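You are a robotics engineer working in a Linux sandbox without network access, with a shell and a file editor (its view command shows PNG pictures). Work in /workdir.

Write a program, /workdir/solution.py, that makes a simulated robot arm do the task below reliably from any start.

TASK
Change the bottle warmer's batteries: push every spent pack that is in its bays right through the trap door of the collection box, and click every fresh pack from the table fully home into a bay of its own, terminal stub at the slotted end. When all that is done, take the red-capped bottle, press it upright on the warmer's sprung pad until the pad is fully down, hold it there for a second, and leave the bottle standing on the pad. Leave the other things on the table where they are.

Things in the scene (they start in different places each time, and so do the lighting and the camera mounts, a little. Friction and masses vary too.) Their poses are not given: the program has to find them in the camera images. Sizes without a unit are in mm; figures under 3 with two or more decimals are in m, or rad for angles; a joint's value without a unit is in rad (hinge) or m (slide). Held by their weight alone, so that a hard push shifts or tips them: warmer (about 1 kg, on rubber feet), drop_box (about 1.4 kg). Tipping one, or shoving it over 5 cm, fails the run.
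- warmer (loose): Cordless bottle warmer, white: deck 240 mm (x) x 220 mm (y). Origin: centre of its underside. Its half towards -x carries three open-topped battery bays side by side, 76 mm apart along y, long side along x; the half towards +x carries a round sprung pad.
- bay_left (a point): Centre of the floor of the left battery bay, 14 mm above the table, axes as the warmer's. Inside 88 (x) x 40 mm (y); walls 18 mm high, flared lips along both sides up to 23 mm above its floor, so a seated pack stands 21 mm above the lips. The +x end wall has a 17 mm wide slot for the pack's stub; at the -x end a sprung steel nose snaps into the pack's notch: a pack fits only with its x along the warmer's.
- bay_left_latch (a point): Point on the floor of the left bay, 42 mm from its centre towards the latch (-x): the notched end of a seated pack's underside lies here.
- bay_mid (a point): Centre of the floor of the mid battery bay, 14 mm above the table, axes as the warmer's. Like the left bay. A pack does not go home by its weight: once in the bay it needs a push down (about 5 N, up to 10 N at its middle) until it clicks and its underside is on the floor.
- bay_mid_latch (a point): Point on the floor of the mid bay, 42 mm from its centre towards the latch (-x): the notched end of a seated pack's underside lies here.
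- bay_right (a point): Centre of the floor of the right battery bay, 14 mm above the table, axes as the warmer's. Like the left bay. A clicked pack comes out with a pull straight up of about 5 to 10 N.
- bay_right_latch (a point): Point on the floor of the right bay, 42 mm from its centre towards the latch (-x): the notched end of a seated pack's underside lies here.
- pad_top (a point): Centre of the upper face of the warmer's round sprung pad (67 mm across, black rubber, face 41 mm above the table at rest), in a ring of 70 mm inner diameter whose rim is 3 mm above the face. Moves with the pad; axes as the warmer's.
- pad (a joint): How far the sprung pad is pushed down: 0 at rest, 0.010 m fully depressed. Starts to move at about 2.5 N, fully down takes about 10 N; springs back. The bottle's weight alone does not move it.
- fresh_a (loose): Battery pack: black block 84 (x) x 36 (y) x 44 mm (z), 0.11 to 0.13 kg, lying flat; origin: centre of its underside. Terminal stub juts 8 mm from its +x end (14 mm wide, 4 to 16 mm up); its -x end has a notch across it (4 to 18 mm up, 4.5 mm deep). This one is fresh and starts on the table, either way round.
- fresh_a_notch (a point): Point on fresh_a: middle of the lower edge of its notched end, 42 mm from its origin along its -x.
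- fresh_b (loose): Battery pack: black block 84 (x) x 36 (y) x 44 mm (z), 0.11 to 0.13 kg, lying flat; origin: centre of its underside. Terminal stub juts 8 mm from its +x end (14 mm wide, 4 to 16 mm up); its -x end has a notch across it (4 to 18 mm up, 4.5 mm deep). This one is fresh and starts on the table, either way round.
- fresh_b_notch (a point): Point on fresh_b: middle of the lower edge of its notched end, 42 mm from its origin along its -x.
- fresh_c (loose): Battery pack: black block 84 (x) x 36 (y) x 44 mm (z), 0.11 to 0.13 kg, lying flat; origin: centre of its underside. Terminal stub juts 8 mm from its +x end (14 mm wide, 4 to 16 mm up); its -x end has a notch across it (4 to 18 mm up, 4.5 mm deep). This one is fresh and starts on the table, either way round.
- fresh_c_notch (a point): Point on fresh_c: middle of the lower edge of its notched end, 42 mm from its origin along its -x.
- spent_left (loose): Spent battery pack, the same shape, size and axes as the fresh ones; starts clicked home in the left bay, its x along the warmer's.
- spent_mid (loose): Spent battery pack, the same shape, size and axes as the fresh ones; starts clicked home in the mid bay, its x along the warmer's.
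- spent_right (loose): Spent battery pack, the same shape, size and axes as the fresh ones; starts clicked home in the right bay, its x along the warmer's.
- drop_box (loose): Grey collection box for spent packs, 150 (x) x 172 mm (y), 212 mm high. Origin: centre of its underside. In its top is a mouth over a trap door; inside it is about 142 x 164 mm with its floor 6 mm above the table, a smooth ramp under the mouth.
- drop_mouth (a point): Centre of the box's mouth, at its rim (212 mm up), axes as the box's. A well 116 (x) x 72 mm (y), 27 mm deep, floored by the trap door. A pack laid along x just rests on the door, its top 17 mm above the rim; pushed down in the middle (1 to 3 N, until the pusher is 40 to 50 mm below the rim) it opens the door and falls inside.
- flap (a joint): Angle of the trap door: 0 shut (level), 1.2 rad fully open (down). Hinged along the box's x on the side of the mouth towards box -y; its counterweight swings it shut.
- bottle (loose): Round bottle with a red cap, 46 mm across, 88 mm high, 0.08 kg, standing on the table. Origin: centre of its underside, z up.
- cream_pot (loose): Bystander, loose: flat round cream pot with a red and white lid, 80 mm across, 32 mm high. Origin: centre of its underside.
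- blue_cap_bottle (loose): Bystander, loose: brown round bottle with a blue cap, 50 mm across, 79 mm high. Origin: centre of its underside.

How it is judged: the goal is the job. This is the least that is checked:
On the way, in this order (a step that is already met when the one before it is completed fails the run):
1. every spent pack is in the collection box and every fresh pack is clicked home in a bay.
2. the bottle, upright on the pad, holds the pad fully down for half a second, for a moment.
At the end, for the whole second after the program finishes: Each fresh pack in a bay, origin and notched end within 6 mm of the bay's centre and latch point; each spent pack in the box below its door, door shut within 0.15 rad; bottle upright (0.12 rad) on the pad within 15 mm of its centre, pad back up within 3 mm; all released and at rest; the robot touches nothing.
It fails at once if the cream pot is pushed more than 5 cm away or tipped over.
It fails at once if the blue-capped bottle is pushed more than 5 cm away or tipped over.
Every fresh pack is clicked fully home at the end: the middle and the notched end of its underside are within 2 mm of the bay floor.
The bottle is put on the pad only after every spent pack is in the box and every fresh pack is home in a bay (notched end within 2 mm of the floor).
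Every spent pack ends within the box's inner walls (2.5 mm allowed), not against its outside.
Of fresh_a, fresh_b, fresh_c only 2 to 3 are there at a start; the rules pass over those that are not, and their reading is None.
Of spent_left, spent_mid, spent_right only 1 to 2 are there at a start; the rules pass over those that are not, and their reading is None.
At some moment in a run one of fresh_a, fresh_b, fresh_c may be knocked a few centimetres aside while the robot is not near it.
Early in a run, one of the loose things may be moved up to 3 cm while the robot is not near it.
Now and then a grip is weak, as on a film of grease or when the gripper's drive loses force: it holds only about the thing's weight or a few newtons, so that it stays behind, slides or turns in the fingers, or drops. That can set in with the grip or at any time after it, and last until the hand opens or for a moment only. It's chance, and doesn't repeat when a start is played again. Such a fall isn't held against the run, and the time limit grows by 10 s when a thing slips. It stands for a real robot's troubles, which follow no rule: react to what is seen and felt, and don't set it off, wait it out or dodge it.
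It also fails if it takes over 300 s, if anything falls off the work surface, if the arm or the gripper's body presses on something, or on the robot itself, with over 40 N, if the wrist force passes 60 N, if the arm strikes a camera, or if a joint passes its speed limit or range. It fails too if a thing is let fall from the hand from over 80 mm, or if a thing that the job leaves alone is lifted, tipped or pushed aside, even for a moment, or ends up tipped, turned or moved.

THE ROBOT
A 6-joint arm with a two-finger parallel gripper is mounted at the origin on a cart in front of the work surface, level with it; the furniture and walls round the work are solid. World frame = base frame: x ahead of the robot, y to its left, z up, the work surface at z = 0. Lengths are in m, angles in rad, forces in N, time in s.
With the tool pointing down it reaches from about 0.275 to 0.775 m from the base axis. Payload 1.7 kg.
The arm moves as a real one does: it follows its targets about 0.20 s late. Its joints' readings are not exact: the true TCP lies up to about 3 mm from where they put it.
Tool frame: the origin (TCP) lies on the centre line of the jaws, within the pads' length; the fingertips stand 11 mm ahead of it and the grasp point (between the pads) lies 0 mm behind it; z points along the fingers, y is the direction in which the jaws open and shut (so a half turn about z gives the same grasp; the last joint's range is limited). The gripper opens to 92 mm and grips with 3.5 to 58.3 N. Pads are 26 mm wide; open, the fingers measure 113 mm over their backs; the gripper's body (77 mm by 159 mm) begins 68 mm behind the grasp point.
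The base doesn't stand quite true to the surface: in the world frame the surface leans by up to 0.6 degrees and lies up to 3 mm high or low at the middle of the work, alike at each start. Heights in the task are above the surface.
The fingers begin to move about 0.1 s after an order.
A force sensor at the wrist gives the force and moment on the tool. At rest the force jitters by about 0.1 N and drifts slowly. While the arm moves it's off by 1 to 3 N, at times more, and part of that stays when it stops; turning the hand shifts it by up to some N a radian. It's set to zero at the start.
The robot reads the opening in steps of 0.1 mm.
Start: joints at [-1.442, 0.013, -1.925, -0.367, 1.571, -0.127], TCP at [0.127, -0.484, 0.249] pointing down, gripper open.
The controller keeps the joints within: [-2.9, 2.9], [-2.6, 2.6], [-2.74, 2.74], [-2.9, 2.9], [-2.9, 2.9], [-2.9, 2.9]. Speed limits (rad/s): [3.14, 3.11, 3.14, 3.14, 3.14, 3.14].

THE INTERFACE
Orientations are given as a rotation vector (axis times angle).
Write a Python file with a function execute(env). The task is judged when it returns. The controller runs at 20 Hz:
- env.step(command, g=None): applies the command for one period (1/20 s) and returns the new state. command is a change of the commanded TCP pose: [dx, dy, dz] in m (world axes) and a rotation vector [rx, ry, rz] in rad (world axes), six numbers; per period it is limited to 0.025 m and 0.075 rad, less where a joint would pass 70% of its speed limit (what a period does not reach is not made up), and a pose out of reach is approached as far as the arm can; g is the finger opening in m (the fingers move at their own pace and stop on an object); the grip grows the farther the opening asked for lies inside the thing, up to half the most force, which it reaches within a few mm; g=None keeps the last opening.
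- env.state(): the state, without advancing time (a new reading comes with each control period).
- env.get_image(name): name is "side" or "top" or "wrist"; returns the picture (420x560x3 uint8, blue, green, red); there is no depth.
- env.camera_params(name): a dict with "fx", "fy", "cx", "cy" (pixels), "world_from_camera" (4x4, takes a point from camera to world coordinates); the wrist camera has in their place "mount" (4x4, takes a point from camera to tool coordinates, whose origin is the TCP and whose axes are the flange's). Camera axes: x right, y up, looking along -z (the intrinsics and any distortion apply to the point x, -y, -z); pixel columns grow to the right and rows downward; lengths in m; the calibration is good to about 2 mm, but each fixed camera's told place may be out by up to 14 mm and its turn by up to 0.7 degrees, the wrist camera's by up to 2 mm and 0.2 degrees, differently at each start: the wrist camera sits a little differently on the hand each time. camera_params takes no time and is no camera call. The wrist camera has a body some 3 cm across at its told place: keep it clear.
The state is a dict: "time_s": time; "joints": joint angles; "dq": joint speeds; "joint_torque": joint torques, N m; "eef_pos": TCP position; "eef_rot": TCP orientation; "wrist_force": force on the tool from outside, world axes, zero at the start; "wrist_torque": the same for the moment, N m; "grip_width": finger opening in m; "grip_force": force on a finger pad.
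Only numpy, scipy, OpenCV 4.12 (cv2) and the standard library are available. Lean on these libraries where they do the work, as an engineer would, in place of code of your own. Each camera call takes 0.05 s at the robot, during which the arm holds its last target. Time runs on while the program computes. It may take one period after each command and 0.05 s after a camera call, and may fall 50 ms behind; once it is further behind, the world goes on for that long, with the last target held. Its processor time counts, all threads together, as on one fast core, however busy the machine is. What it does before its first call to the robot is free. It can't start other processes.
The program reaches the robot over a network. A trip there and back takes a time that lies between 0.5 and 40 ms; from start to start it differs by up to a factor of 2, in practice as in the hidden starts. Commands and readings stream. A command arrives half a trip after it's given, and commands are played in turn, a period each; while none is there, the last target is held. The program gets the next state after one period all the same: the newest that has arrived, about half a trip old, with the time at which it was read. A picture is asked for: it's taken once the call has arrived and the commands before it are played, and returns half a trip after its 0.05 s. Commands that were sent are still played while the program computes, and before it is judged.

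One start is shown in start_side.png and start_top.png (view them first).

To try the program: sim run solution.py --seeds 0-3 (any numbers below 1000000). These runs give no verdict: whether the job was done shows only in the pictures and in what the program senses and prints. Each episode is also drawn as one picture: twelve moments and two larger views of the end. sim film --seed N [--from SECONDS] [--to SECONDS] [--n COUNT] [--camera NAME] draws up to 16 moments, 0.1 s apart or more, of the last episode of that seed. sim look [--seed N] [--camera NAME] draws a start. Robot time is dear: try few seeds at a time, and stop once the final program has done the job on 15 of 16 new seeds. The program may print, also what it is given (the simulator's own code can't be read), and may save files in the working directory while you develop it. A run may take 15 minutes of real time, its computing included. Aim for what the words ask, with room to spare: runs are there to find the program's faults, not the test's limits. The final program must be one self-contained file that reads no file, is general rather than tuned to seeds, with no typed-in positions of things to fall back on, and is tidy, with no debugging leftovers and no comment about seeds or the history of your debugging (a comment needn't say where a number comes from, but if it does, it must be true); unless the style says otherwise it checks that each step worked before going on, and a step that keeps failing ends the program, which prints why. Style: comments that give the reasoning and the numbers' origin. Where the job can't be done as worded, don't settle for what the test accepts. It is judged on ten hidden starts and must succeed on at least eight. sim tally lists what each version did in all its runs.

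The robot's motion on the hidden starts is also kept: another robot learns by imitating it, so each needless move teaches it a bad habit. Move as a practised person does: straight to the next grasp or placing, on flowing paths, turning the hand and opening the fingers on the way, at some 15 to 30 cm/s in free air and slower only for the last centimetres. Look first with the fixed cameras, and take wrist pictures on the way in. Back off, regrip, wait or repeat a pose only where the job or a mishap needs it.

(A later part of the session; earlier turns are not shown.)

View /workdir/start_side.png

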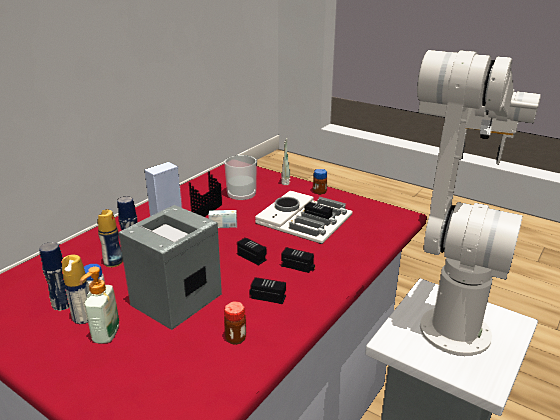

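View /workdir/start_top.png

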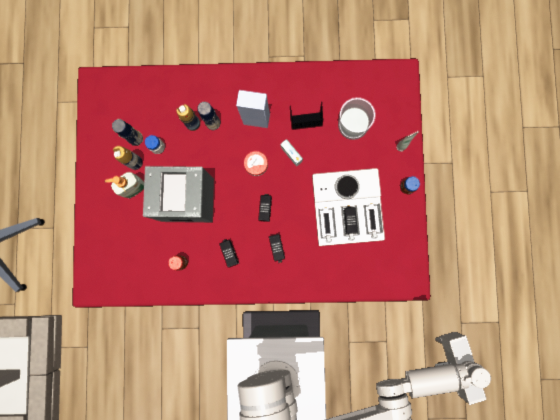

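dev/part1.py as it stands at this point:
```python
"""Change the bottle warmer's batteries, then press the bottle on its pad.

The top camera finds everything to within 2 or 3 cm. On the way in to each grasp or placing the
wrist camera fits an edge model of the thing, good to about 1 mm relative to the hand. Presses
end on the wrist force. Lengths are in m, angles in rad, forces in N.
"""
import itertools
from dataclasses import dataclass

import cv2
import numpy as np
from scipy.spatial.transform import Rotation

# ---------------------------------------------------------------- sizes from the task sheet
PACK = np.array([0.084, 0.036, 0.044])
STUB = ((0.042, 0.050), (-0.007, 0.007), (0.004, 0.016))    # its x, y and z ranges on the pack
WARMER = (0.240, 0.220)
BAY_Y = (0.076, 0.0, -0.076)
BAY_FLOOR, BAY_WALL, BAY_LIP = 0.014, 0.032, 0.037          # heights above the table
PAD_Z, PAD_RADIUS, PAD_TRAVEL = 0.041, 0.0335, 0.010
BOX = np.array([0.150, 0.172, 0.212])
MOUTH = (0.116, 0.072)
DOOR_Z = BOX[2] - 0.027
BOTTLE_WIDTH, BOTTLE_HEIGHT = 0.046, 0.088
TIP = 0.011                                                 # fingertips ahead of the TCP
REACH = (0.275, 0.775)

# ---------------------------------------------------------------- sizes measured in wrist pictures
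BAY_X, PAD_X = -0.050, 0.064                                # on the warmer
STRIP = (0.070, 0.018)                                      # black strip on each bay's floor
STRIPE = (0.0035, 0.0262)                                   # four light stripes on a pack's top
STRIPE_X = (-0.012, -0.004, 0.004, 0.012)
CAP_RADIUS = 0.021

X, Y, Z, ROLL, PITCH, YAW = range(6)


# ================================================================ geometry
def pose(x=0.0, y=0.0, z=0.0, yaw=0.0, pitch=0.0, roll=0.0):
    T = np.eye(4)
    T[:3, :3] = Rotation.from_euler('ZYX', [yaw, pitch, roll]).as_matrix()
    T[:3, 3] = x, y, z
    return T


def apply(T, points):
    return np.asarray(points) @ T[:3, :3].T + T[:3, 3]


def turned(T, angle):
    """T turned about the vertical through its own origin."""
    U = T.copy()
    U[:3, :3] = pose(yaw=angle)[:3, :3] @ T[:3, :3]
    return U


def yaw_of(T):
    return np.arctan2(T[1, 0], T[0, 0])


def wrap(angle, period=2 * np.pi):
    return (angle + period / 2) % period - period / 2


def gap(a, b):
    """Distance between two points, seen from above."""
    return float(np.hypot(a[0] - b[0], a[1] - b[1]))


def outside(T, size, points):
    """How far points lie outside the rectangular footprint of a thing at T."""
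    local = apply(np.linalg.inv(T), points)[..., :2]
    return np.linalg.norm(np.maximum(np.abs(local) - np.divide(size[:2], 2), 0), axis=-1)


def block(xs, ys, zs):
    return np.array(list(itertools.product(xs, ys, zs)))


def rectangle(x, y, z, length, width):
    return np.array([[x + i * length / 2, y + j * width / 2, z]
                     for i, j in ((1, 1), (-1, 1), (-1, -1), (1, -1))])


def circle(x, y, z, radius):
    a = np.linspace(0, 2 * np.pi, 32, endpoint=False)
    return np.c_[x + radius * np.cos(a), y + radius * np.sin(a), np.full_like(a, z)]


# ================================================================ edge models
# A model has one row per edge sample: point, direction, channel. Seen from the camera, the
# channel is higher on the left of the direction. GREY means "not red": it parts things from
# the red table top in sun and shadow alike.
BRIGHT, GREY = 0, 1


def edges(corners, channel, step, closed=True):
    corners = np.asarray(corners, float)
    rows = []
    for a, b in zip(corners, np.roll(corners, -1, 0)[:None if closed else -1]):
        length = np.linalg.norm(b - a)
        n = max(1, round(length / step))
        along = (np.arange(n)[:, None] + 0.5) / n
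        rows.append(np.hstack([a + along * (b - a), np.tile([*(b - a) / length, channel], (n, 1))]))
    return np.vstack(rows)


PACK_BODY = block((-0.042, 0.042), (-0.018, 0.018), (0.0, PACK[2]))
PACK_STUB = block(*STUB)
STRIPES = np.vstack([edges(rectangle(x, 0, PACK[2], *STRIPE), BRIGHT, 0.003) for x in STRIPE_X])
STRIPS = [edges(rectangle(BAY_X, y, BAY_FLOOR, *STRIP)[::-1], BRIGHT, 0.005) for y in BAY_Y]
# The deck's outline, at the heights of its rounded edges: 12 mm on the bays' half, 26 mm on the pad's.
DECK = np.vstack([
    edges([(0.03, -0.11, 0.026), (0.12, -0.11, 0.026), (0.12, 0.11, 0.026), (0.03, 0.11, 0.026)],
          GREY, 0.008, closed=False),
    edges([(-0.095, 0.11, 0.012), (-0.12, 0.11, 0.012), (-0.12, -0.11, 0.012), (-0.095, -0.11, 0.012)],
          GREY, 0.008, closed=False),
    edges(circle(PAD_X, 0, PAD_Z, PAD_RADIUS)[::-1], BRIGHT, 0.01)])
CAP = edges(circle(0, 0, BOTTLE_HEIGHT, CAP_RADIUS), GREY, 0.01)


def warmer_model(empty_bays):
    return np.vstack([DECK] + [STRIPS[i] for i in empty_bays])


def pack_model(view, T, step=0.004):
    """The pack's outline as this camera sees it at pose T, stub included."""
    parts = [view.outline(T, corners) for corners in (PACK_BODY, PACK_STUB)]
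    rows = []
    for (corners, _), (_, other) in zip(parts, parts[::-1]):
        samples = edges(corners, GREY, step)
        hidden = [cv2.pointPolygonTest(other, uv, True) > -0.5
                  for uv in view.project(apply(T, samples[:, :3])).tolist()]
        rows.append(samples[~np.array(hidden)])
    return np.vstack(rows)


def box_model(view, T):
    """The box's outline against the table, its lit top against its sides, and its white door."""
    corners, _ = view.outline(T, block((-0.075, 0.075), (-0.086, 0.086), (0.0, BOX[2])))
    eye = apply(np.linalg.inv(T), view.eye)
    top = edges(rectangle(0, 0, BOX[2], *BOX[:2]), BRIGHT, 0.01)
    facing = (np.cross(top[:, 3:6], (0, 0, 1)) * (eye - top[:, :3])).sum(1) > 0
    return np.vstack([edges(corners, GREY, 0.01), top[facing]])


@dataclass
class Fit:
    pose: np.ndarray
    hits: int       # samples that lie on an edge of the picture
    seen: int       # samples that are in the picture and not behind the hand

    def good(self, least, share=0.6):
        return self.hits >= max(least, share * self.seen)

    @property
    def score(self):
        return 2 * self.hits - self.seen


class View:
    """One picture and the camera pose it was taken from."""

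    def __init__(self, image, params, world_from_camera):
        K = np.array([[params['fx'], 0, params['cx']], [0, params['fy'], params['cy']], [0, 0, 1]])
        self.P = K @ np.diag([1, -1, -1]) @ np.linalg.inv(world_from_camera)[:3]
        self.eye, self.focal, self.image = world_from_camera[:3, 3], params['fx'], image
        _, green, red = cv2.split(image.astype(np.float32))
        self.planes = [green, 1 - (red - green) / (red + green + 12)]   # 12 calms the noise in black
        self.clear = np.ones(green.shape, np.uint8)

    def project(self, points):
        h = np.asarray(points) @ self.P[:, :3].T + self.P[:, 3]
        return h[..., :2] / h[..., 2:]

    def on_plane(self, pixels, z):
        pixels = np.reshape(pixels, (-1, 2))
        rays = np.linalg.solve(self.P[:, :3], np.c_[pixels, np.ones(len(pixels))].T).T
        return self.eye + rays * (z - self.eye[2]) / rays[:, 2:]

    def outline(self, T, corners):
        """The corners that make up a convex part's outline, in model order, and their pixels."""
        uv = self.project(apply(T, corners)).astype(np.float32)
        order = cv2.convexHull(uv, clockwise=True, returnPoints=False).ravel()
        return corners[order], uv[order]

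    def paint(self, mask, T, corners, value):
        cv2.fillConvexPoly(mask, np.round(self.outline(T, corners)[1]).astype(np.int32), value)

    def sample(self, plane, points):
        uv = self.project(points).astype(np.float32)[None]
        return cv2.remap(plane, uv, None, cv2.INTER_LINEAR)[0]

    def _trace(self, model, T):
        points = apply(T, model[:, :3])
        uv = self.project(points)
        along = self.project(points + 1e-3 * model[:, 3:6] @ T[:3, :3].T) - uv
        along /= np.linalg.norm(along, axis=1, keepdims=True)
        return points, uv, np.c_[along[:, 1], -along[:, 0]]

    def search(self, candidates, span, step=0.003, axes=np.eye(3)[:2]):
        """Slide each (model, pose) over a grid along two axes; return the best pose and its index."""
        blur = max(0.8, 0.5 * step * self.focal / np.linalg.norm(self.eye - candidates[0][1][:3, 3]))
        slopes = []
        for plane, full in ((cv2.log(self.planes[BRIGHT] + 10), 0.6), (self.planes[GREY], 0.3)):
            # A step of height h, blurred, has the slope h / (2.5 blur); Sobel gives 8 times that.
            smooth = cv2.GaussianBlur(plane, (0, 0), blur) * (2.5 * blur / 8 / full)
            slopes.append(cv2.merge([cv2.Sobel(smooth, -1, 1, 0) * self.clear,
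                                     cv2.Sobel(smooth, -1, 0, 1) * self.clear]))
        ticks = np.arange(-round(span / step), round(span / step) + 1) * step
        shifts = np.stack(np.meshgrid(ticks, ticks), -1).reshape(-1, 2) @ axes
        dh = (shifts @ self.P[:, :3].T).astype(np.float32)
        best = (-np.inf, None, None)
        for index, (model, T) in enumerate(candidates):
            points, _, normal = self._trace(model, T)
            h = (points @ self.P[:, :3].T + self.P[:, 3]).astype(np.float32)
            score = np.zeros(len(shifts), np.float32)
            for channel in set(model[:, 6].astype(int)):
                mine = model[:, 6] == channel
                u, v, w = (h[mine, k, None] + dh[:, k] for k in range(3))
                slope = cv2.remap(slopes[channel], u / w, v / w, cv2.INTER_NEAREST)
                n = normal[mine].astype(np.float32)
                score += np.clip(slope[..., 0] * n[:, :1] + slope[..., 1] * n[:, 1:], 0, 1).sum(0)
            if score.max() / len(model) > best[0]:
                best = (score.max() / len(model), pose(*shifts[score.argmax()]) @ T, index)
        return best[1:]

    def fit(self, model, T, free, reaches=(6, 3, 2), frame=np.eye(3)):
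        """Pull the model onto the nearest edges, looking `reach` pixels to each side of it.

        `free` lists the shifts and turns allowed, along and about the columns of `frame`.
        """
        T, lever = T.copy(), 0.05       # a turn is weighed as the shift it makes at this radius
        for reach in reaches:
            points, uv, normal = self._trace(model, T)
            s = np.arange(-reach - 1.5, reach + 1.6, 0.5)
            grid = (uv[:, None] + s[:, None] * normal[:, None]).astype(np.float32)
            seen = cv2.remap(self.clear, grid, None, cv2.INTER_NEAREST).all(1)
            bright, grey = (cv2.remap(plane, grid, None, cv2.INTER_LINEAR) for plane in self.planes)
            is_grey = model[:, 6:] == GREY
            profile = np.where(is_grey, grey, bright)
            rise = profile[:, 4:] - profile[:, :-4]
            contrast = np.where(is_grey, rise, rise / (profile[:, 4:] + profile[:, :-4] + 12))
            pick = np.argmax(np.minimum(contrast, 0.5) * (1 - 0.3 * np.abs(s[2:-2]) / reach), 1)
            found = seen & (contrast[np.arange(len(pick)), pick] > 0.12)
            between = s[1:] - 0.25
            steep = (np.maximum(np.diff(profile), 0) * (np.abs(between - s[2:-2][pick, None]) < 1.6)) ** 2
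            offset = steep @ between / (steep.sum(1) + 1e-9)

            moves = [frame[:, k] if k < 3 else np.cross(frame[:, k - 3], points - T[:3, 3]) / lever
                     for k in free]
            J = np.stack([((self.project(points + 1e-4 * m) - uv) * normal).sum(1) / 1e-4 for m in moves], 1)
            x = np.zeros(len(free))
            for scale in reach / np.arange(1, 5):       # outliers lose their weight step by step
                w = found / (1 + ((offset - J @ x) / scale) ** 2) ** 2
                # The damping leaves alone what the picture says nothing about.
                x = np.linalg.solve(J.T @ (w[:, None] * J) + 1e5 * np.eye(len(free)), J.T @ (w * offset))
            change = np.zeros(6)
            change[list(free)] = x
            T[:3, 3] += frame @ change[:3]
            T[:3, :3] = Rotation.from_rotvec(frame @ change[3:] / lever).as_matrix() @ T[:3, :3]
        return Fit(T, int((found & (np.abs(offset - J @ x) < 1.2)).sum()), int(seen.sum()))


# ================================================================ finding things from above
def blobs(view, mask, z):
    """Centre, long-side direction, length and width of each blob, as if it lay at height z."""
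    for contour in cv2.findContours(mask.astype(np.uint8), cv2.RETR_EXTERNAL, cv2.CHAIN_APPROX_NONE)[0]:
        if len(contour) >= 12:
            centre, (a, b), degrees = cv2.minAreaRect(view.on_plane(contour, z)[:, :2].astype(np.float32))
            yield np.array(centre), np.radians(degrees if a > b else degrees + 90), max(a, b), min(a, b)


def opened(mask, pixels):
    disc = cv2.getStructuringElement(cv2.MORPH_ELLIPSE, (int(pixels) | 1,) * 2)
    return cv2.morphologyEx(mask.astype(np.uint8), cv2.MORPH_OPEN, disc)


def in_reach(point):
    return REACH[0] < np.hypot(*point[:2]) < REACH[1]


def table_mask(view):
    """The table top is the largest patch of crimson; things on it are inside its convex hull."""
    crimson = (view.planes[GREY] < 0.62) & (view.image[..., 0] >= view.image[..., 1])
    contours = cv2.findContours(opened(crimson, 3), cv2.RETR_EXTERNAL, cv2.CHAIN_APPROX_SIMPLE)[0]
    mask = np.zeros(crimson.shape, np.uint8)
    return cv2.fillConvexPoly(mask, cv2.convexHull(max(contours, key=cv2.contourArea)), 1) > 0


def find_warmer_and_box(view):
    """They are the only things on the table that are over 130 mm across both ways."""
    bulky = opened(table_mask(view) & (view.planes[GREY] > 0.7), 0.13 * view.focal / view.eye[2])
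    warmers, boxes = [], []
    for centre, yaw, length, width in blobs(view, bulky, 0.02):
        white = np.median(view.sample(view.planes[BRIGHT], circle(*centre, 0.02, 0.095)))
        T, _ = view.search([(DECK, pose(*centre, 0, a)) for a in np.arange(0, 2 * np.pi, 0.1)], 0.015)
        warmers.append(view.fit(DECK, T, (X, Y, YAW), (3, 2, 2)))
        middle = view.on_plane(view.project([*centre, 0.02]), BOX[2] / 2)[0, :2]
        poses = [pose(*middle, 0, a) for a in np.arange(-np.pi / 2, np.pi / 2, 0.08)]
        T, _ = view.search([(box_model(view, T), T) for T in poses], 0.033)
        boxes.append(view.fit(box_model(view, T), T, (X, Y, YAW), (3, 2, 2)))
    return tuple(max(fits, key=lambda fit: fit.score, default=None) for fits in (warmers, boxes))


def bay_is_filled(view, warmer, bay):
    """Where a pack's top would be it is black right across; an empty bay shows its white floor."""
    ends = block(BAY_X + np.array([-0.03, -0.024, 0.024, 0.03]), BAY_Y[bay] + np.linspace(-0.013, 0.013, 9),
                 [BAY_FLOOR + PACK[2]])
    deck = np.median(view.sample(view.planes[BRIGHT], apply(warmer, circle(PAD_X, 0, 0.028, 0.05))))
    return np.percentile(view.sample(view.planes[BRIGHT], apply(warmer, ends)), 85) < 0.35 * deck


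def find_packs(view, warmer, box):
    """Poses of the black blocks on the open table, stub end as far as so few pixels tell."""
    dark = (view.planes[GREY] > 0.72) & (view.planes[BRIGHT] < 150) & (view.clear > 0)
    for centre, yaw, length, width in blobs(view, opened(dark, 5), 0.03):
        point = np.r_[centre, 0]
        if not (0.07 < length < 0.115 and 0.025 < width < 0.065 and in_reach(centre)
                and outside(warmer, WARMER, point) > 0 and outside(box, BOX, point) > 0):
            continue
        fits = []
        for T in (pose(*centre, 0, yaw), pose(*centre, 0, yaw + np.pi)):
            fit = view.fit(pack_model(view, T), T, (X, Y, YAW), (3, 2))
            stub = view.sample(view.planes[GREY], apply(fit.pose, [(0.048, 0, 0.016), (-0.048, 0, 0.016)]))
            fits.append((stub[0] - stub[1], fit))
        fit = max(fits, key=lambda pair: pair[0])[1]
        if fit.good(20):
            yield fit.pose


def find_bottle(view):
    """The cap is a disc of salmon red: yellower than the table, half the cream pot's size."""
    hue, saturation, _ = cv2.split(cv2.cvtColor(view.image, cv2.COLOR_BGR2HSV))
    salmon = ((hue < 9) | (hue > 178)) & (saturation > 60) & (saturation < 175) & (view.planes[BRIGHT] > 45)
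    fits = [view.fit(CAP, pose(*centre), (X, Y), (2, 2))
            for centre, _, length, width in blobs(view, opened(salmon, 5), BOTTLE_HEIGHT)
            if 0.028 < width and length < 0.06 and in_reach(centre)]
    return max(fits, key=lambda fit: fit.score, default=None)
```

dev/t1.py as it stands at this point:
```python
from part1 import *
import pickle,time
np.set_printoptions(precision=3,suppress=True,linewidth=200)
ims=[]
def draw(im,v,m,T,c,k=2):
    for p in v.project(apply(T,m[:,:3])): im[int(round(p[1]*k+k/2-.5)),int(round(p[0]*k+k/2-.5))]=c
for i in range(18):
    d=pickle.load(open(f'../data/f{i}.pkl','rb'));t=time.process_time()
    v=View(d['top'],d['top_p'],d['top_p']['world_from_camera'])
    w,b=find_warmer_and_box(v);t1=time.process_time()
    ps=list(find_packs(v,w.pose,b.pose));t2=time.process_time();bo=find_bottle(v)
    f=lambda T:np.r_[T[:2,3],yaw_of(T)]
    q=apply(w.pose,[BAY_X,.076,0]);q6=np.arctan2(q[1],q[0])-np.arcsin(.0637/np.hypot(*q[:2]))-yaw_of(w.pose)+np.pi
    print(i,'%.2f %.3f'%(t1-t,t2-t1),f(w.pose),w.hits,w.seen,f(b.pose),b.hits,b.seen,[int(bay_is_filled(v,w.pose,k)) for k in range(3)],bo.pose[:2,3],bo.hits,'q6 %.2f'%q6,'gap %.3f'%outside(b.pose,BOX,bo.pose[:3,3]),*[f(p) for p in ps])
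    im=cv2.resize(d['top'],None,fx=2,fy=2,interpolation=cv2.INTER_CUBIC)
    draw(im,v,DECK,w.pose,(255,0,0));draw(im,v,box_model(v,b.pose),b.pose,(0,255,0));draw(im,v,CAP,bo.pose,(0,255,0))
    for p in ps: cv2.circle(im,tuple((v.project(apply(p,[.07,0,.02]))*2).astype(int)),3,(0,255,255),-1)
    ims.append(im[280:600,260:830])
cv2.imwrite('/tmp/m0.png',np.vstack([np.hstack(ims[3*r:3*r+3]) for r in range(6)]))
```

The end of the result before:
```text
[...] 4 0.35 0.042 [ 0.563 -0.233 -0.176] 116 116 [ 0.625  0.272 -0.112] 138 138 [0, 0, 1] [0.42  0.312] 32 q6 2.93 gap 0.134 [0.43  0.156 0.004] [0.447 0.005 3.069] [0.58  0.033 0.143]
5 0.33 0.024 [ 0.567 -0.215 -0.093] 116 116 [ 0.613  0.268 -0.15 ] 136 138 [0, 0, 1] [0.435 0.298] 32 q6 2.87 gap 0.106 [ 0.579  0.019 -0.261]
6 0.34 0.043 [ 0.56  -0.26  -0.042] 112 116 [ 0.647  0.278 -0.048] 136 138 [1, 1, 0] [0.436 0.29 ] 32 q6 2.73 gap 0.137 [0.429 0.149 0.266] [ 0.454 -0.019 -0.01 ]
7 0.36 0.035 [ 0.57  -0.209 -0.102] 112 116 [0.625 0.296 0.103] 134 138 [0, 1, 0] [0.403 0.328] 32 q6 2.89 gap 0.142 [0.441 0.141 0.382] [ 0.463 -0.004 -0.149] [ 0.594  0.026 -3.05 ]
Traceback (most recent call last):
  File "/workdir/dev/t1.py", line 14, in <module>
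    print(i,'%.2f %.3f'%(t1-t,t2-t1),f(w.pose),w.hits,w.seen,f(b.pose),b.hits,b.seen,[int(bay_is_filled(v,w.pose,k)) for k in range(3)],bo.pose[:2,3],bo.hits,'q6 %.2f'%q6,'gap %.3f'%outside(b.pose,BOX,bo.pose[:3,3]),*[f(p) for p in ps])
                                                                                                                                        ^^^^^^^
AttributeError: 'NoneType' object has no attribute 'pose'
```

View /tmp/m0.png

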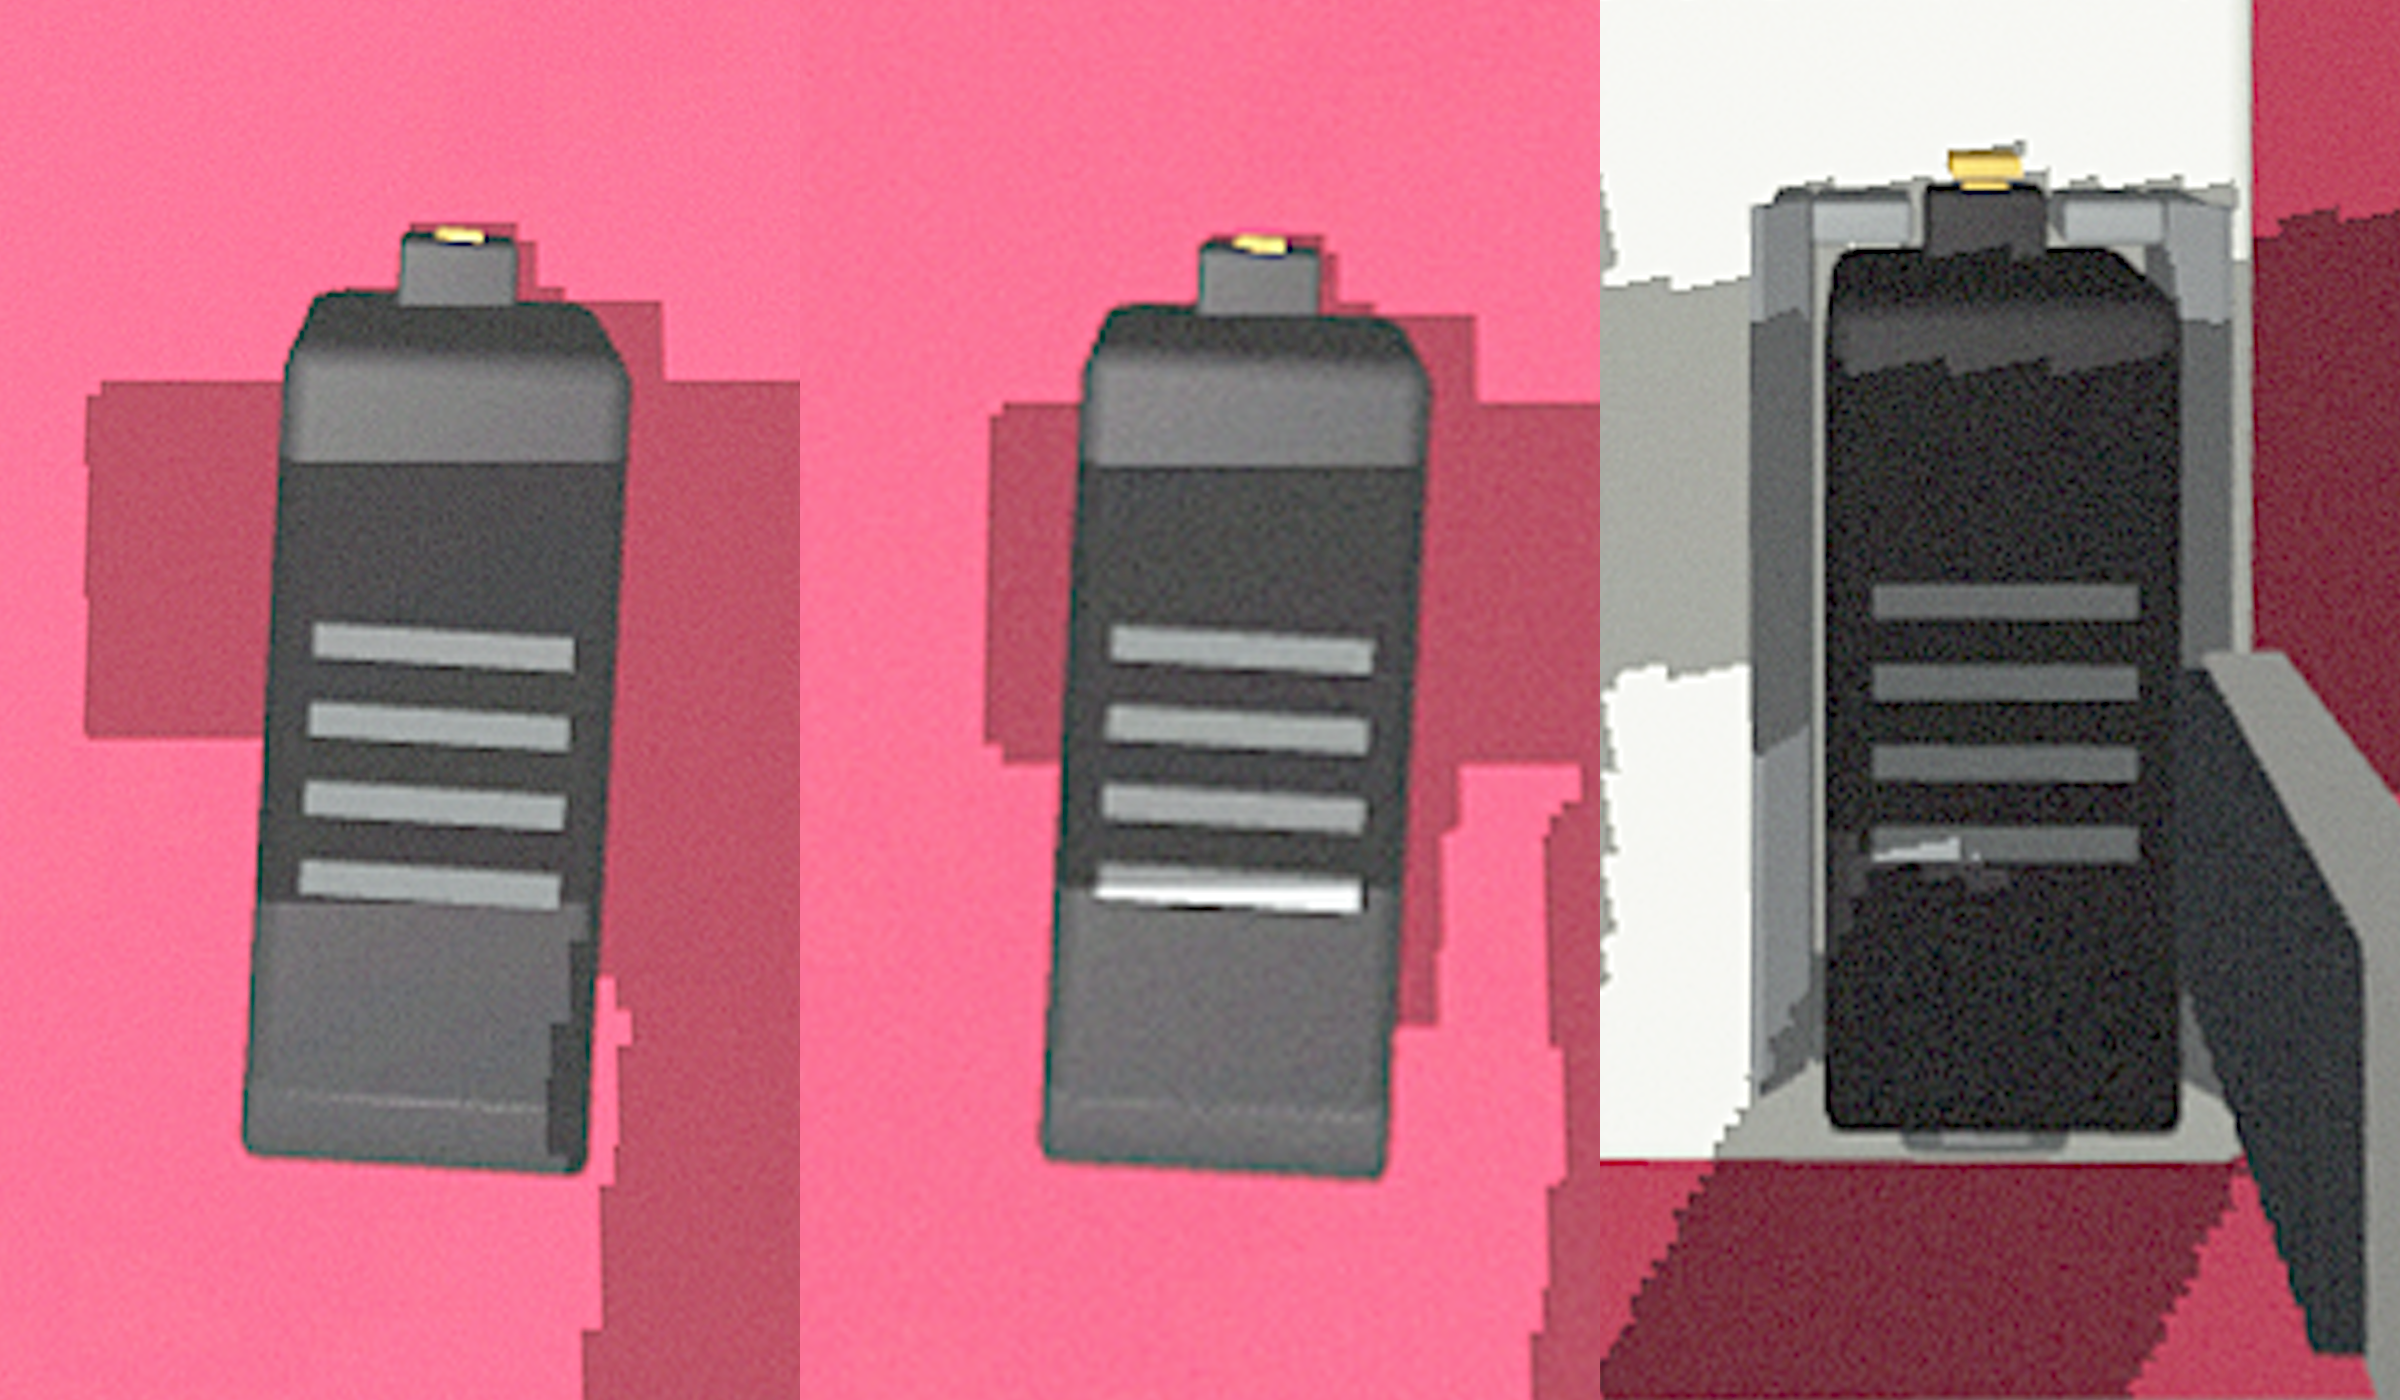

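```bash
cd /workdir/dev; cat > t2.py <<'E'
from part1 import *
import pickle,time
np.set_printoptions(precision=3,suppress=True,linewidth=200)
ims=[]
for i in (3,5,6,8,11,13):
    d=pickle.load(open(f'../data/f{i}.pkl','rb'));t=time.process_time()
    v=View(d['top'],d['top_p'],d['top_p']['world_from_camera'])
    w,b=find_warmer_and_box(v)
    dark = (v.planes[GREY] > 0.72) & (v.planes[BRIGHT] < 150)
    print(i,[np.r_[c,y,l,w_] for c,y,l,w_ in blobs(v,opened(dark,5),.03) if .35<c[0]<.65 and -.08<c[1]<.2])
    hsv=cv2.cvtColor(v.image,cv2.COLOR_BGR2HSV);hue,sat,_=cv2.split(hsv)
    salmon = ((hue < 9) | (hue > 178)) & (sat > 60) & (sat < 175) & (v.planes[BRIGHT] > 45)
    im=cv2.resize(d['top'],None,fx=2,fy=2,interpolation=cv2.INTER_CUBIC)
    for p in v.project(apply(w.pose,DECK[:,:3])): im[int(p[1]*2+1),int(p[0]*2+1)]=(255,0,0)
    m=cv2.resize(np.dstack([dark*255,salmon*255,np.clip(v.planes[1]*200,0,255)]).astype('u1'),None,fx=2,fy=2,interpolation=0)
    ims.append(np.hstack([im[310:570,280:830],m[310:570,280:830]]))
cv2.imwrite('/tmp/m0.png',np.vstack(ims))
E
OMP_NUM_THREADS=1 python3 t2.py
```

View /tmp/m0.png

```text
3 [array([0.44 , 0.131, 3.008, 0.089, 0.037]), array([ 0.458, -0.025,  3.131,  0.088,  0.033]), array([0.55 , 0.001, 3.134, 0.036, 0.033]), array([0.601, 0.018, 1.884, 0.034, 0.03 ]), array([0.614, 0.187, 3.037, 0.17 , 0.039])]
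5 [array([0.42 , 0.148, 3.13 , 0.045, 0.032]), array([0.464, 0.159, 1.87 , 0.035, 0.03 ]), array([0.578, 0.019, 2.824, 0.086, 0.036]), array([0.611, 0.196, 2.975, 0.164, 0.04 ])]
6 [array([0.431, 0.148, 0.25 , 0.086, 0.035]), array([ 0.454, -0.018,  0.027,  0.082,  0.033]), array([0.553, 0.005, 0.172, 0.045, 0.032]), array([0.595, 0.013, 0.274, 0.033, 0.032])]
8 [array([ 0.415, -0.004,  1.54 ,  0.033,  0.026]), array([0.437, 0.128, 0.101, 0.088, 0.036]), array([ 0.47 , -0.015,  1.542,  0.033,  0.033]), array([0.573, 0.015, 3.115, 0.086, 0.033])]
11 [array([0.422, 0.134, 0.18 , 0.088, 0.037]), array([ 0.442, -0.002,  0.017,  0.08 ,  0.032]), array([0.566, 0.02 , 0.016, 0.085, 0.032])]
13 [array([0.45 , 0.152, 0.211, 0.088, 0.036]), array([0.594, 0.022, 3.064, 0.089, 0.035])]
```

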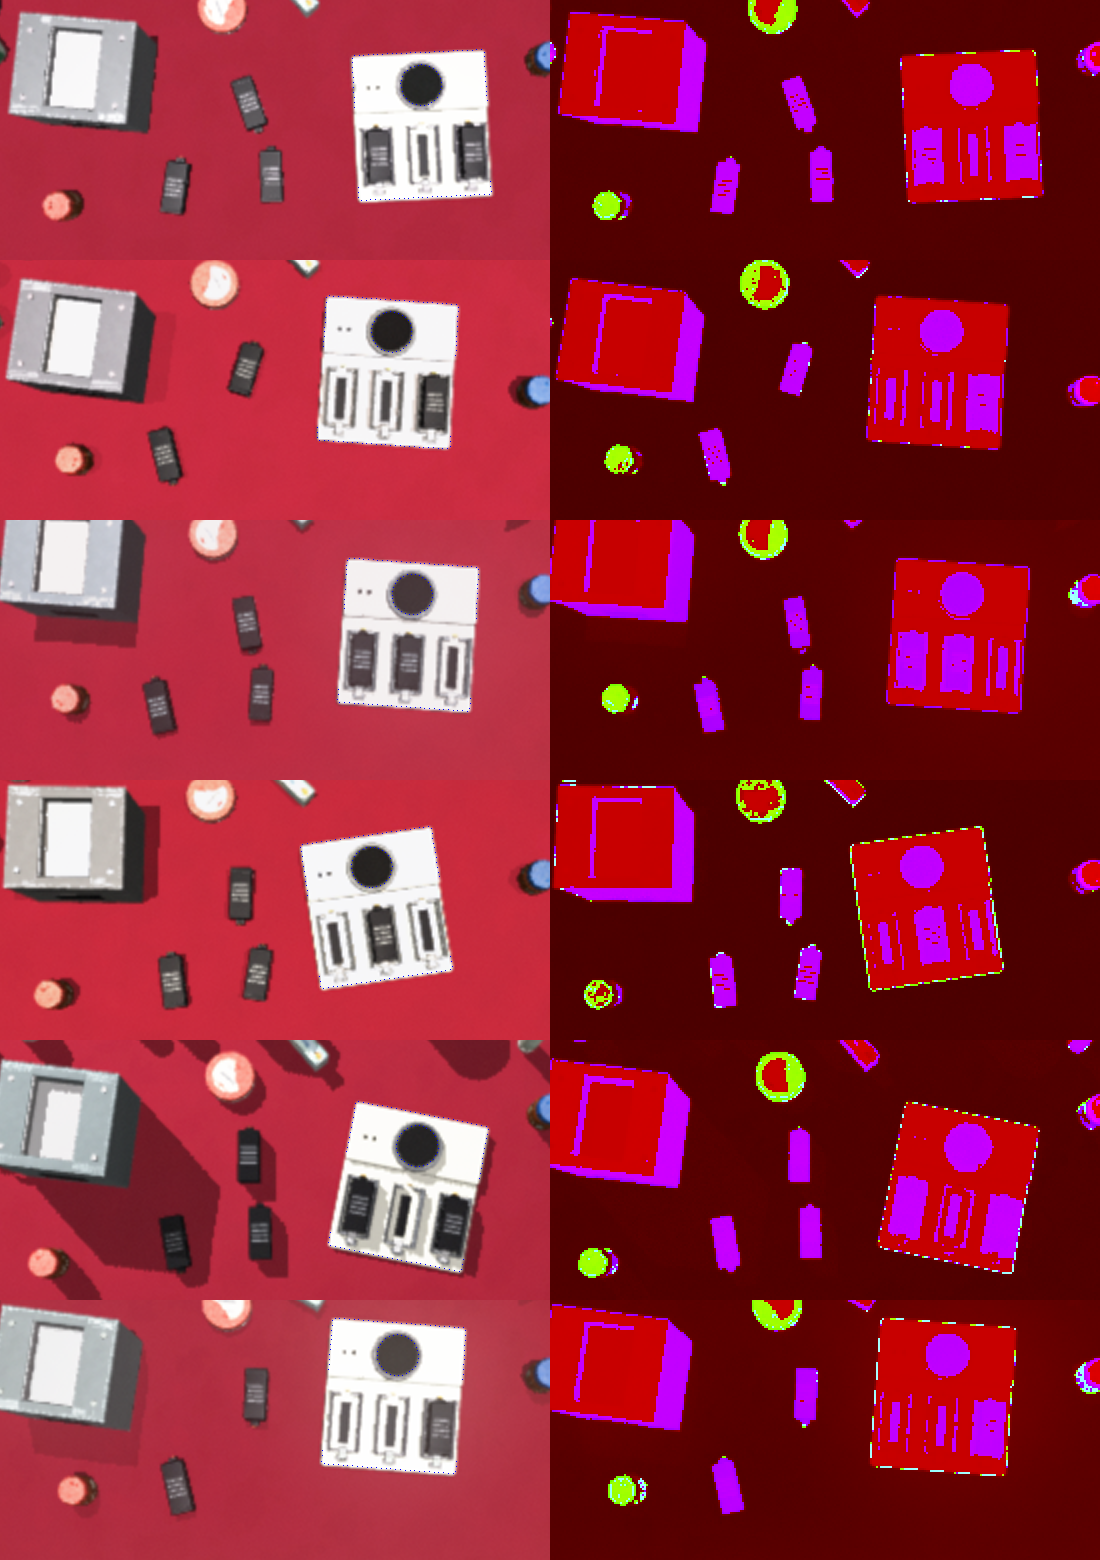

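```bash
cd /workdir/dev; python3 - <<'E'
s=open('part1.py').read()
s=s.replace("""    dark = (view.planes[GREY] > 0.72) & (view.planes[BRIGHT] < 150) & (view.clear > 0)
    for centre, yaw, length, width in blobs(view, opened(dark, 5), 0.03):""","""    for centre, yaw, length, width in blobs(view, opened((view.planes[GREY] > 0.72) & (view.clear > 0), 5), 0.03):""")
s=s.replace("""        if not (0.07 < length < 0.115 and 0.025 < width < 0.065 and in_reach(centre)
""","""        shade = np.median(view.sample(view.planes[BRIGHT], apply(pose(*centre, 0.04, yaw), PACK_BODY * (0.6, 0.4, 0))))
        if not (0.07 < length < 0.115 and 0.025 < width < 0.065 and shade < 120 and in_reach(centre)
""")
s=s.replace("(saturation > 60)","(saturation > 35)").replace("((hue < 9) | (hue > 178))","((hue < 12) | (hue > 178))")
s=s.replace("view.fit(DECK, T, (X, Y, YAW), (3, 2, 2))","view.fit(DECK, T, (X, Y, YAW), (5, 5))")
s=s.replace("np.linspace(-0.013, 0.013, 9),\n                 [BAY_FLOOR + PACK[2]])","np.linspace(-0.014, 0.014, 15),\n                 [BAY_FLOOR + PACK[2] / 2])")
s=s.replace("85) < 0.35 * deck","80) / deck")
open('part1.py','w').write(s)
E
sed -i 's/int(bay_is_filled(v,w.pose,k))/round(float(bay_is_filled(v,w.pose,k)),2)/' t1.py; OMP_NUM_THREADS=1 python3 t1.py
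```

View /tmp/m0.png

```text
0 0.30 0.003 [ 0.567 -0.258 -0.201] 115 116 [0.652 0.298 0.054] 132 138 [0.99, 0.98, 0.16] [0.429 0.337] 32 q6 2.91 gap 0.146
1 0.30 0.003 [ 0.545 -0.184  0.179] 116 116 [ 0.612  0.291 -0.031] 138 138 [0.17, 0.94, 0.91] [0.411 0.327] 32 q6 2.59 gap 0.127
2 0.28 0.002 [ 0.556 -0.252 -0.164] 101 116 [ 0.648  0.294 -0.136] 136 138 [0.94, 0.15, 0.15] [0.436 0.339] 32 q6 2.87 gap 0.141
3 0.30 0.003 [ 0.535 -0.276  0.035] 116 116 [ 0.613  0.262 -0.101] 137 138 [0.36, 0.99, 0.32] [0.41  0.312] 32 q6 2.59 gap 0.132
4 0.30 0.003 [ 0.563 -0.233 -0.177] 116 116 [ 0.625  0.272 -0.112] 138 138 [0.97, 0.97, 0.2] [0.42  0.312] 32 q6 2.93 gap 0.134
5 0.29 0.003 [ 0.567 -0.215 -0.093] 116 116 [ 0.613  0.268 -0.15 ] 136 138 [0.98, 0.96, 0.29] [0.434 0.298] 32 q6 2.87 gap 0.106
6 0.28 0.003 [ 0.559 -0.26  -0.043] 113 116 [ 0.647  0.278 -0.048] 136 138 [0.29, 0.3, 0.91] [0.436 0.29 ] 32 q6 2.73 gap 0.137
7 0.32 0.003 [ 0.569 -0.208 -0.103] 116 116 [0.625 0.296 0.103] 134 138 [0.98, 0.26, 0.97] [0.403 0.328] 32 q6 2.89 gap 0.142
8 0.28 0.003 [ 0.547 -0.208  0.112] 116 116 [ 0.647  0.265 -0.045] 138 138 [0.97, 0.25, 0.95] [0.419 0.318] 32 q6 2.63 gap 0.155
9 0.22 0.002 [ 0.588 -0.252  0.107] 116 116 [0.655 0.302 0.119] 131 138 [0.97, 0.23, 0.91] [0.422 0.344] 32 q6 2.59 gap 0.152
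10 0.22 0.003 [ 0.575 -0.255 -0.145] 115 116 [0.63  0.265 0.098] 138 138 [0.98, 0.28, 0.94] [0.405 0.304] 32 q6 2.86 gap 0.145
11 0.44 0.004 [ 0.519 -0.241 -0.184] 115 116 [ 0.597  0.297 -0.114] 134 138 [0.15, 0.93, 0.14] [0.389 0.333] 32 q6 2.89 gap 0.135
12 0.32 0.003 [ 0.544 -0.192 -0.137] 116 116 [ 0.628  0.273 -0.124] 138 138 [0.27, 0.27, 0.93] [0.406 0.349] 32 q6 2.94 gap 0.155
13 0.35 0.002 [ 0.589 -0.203 -0.099] 112 116 [ 0.63   0.309 -0.151] 130 138 [0.98, 0.99, 0.36] [0.445 0.311] 32 q6 2.91 gap 0.108
14 0.31 0.004 [ 0.572 -0.238  0.154] 114 116 [0.631 0.293 0.072] 138 138 [0.24, 0.95, 0.93] [0.425 0.303] 32 q6 2.55 gap 0.130
15 0.31 0.003 [ 0.564 -0.207 -0.179] 113 116 [ 0.631  0.267 -0.046] 138 138 [0.96, 0.4, 0.93] [0.408 0.301] 32 q6 2.97 gap 0.149
16 0.33 0.003 [ 0.551 -0.259 -0.06 ] 115 116 [0.627 0.241 0.103] 138 138 [0.23, 0.96, 0.94] [0.428 0.325] 32 q6 2.74 gap 0.116
17 0.33 0.003 [ 0.557 -0.257 -0.055] 107 116 [0.604 0.279 0.026] 138 138 [0.98, 0.28, 0.96] [0.398 0.327] 32 q6 2.74 gap 0.130
```

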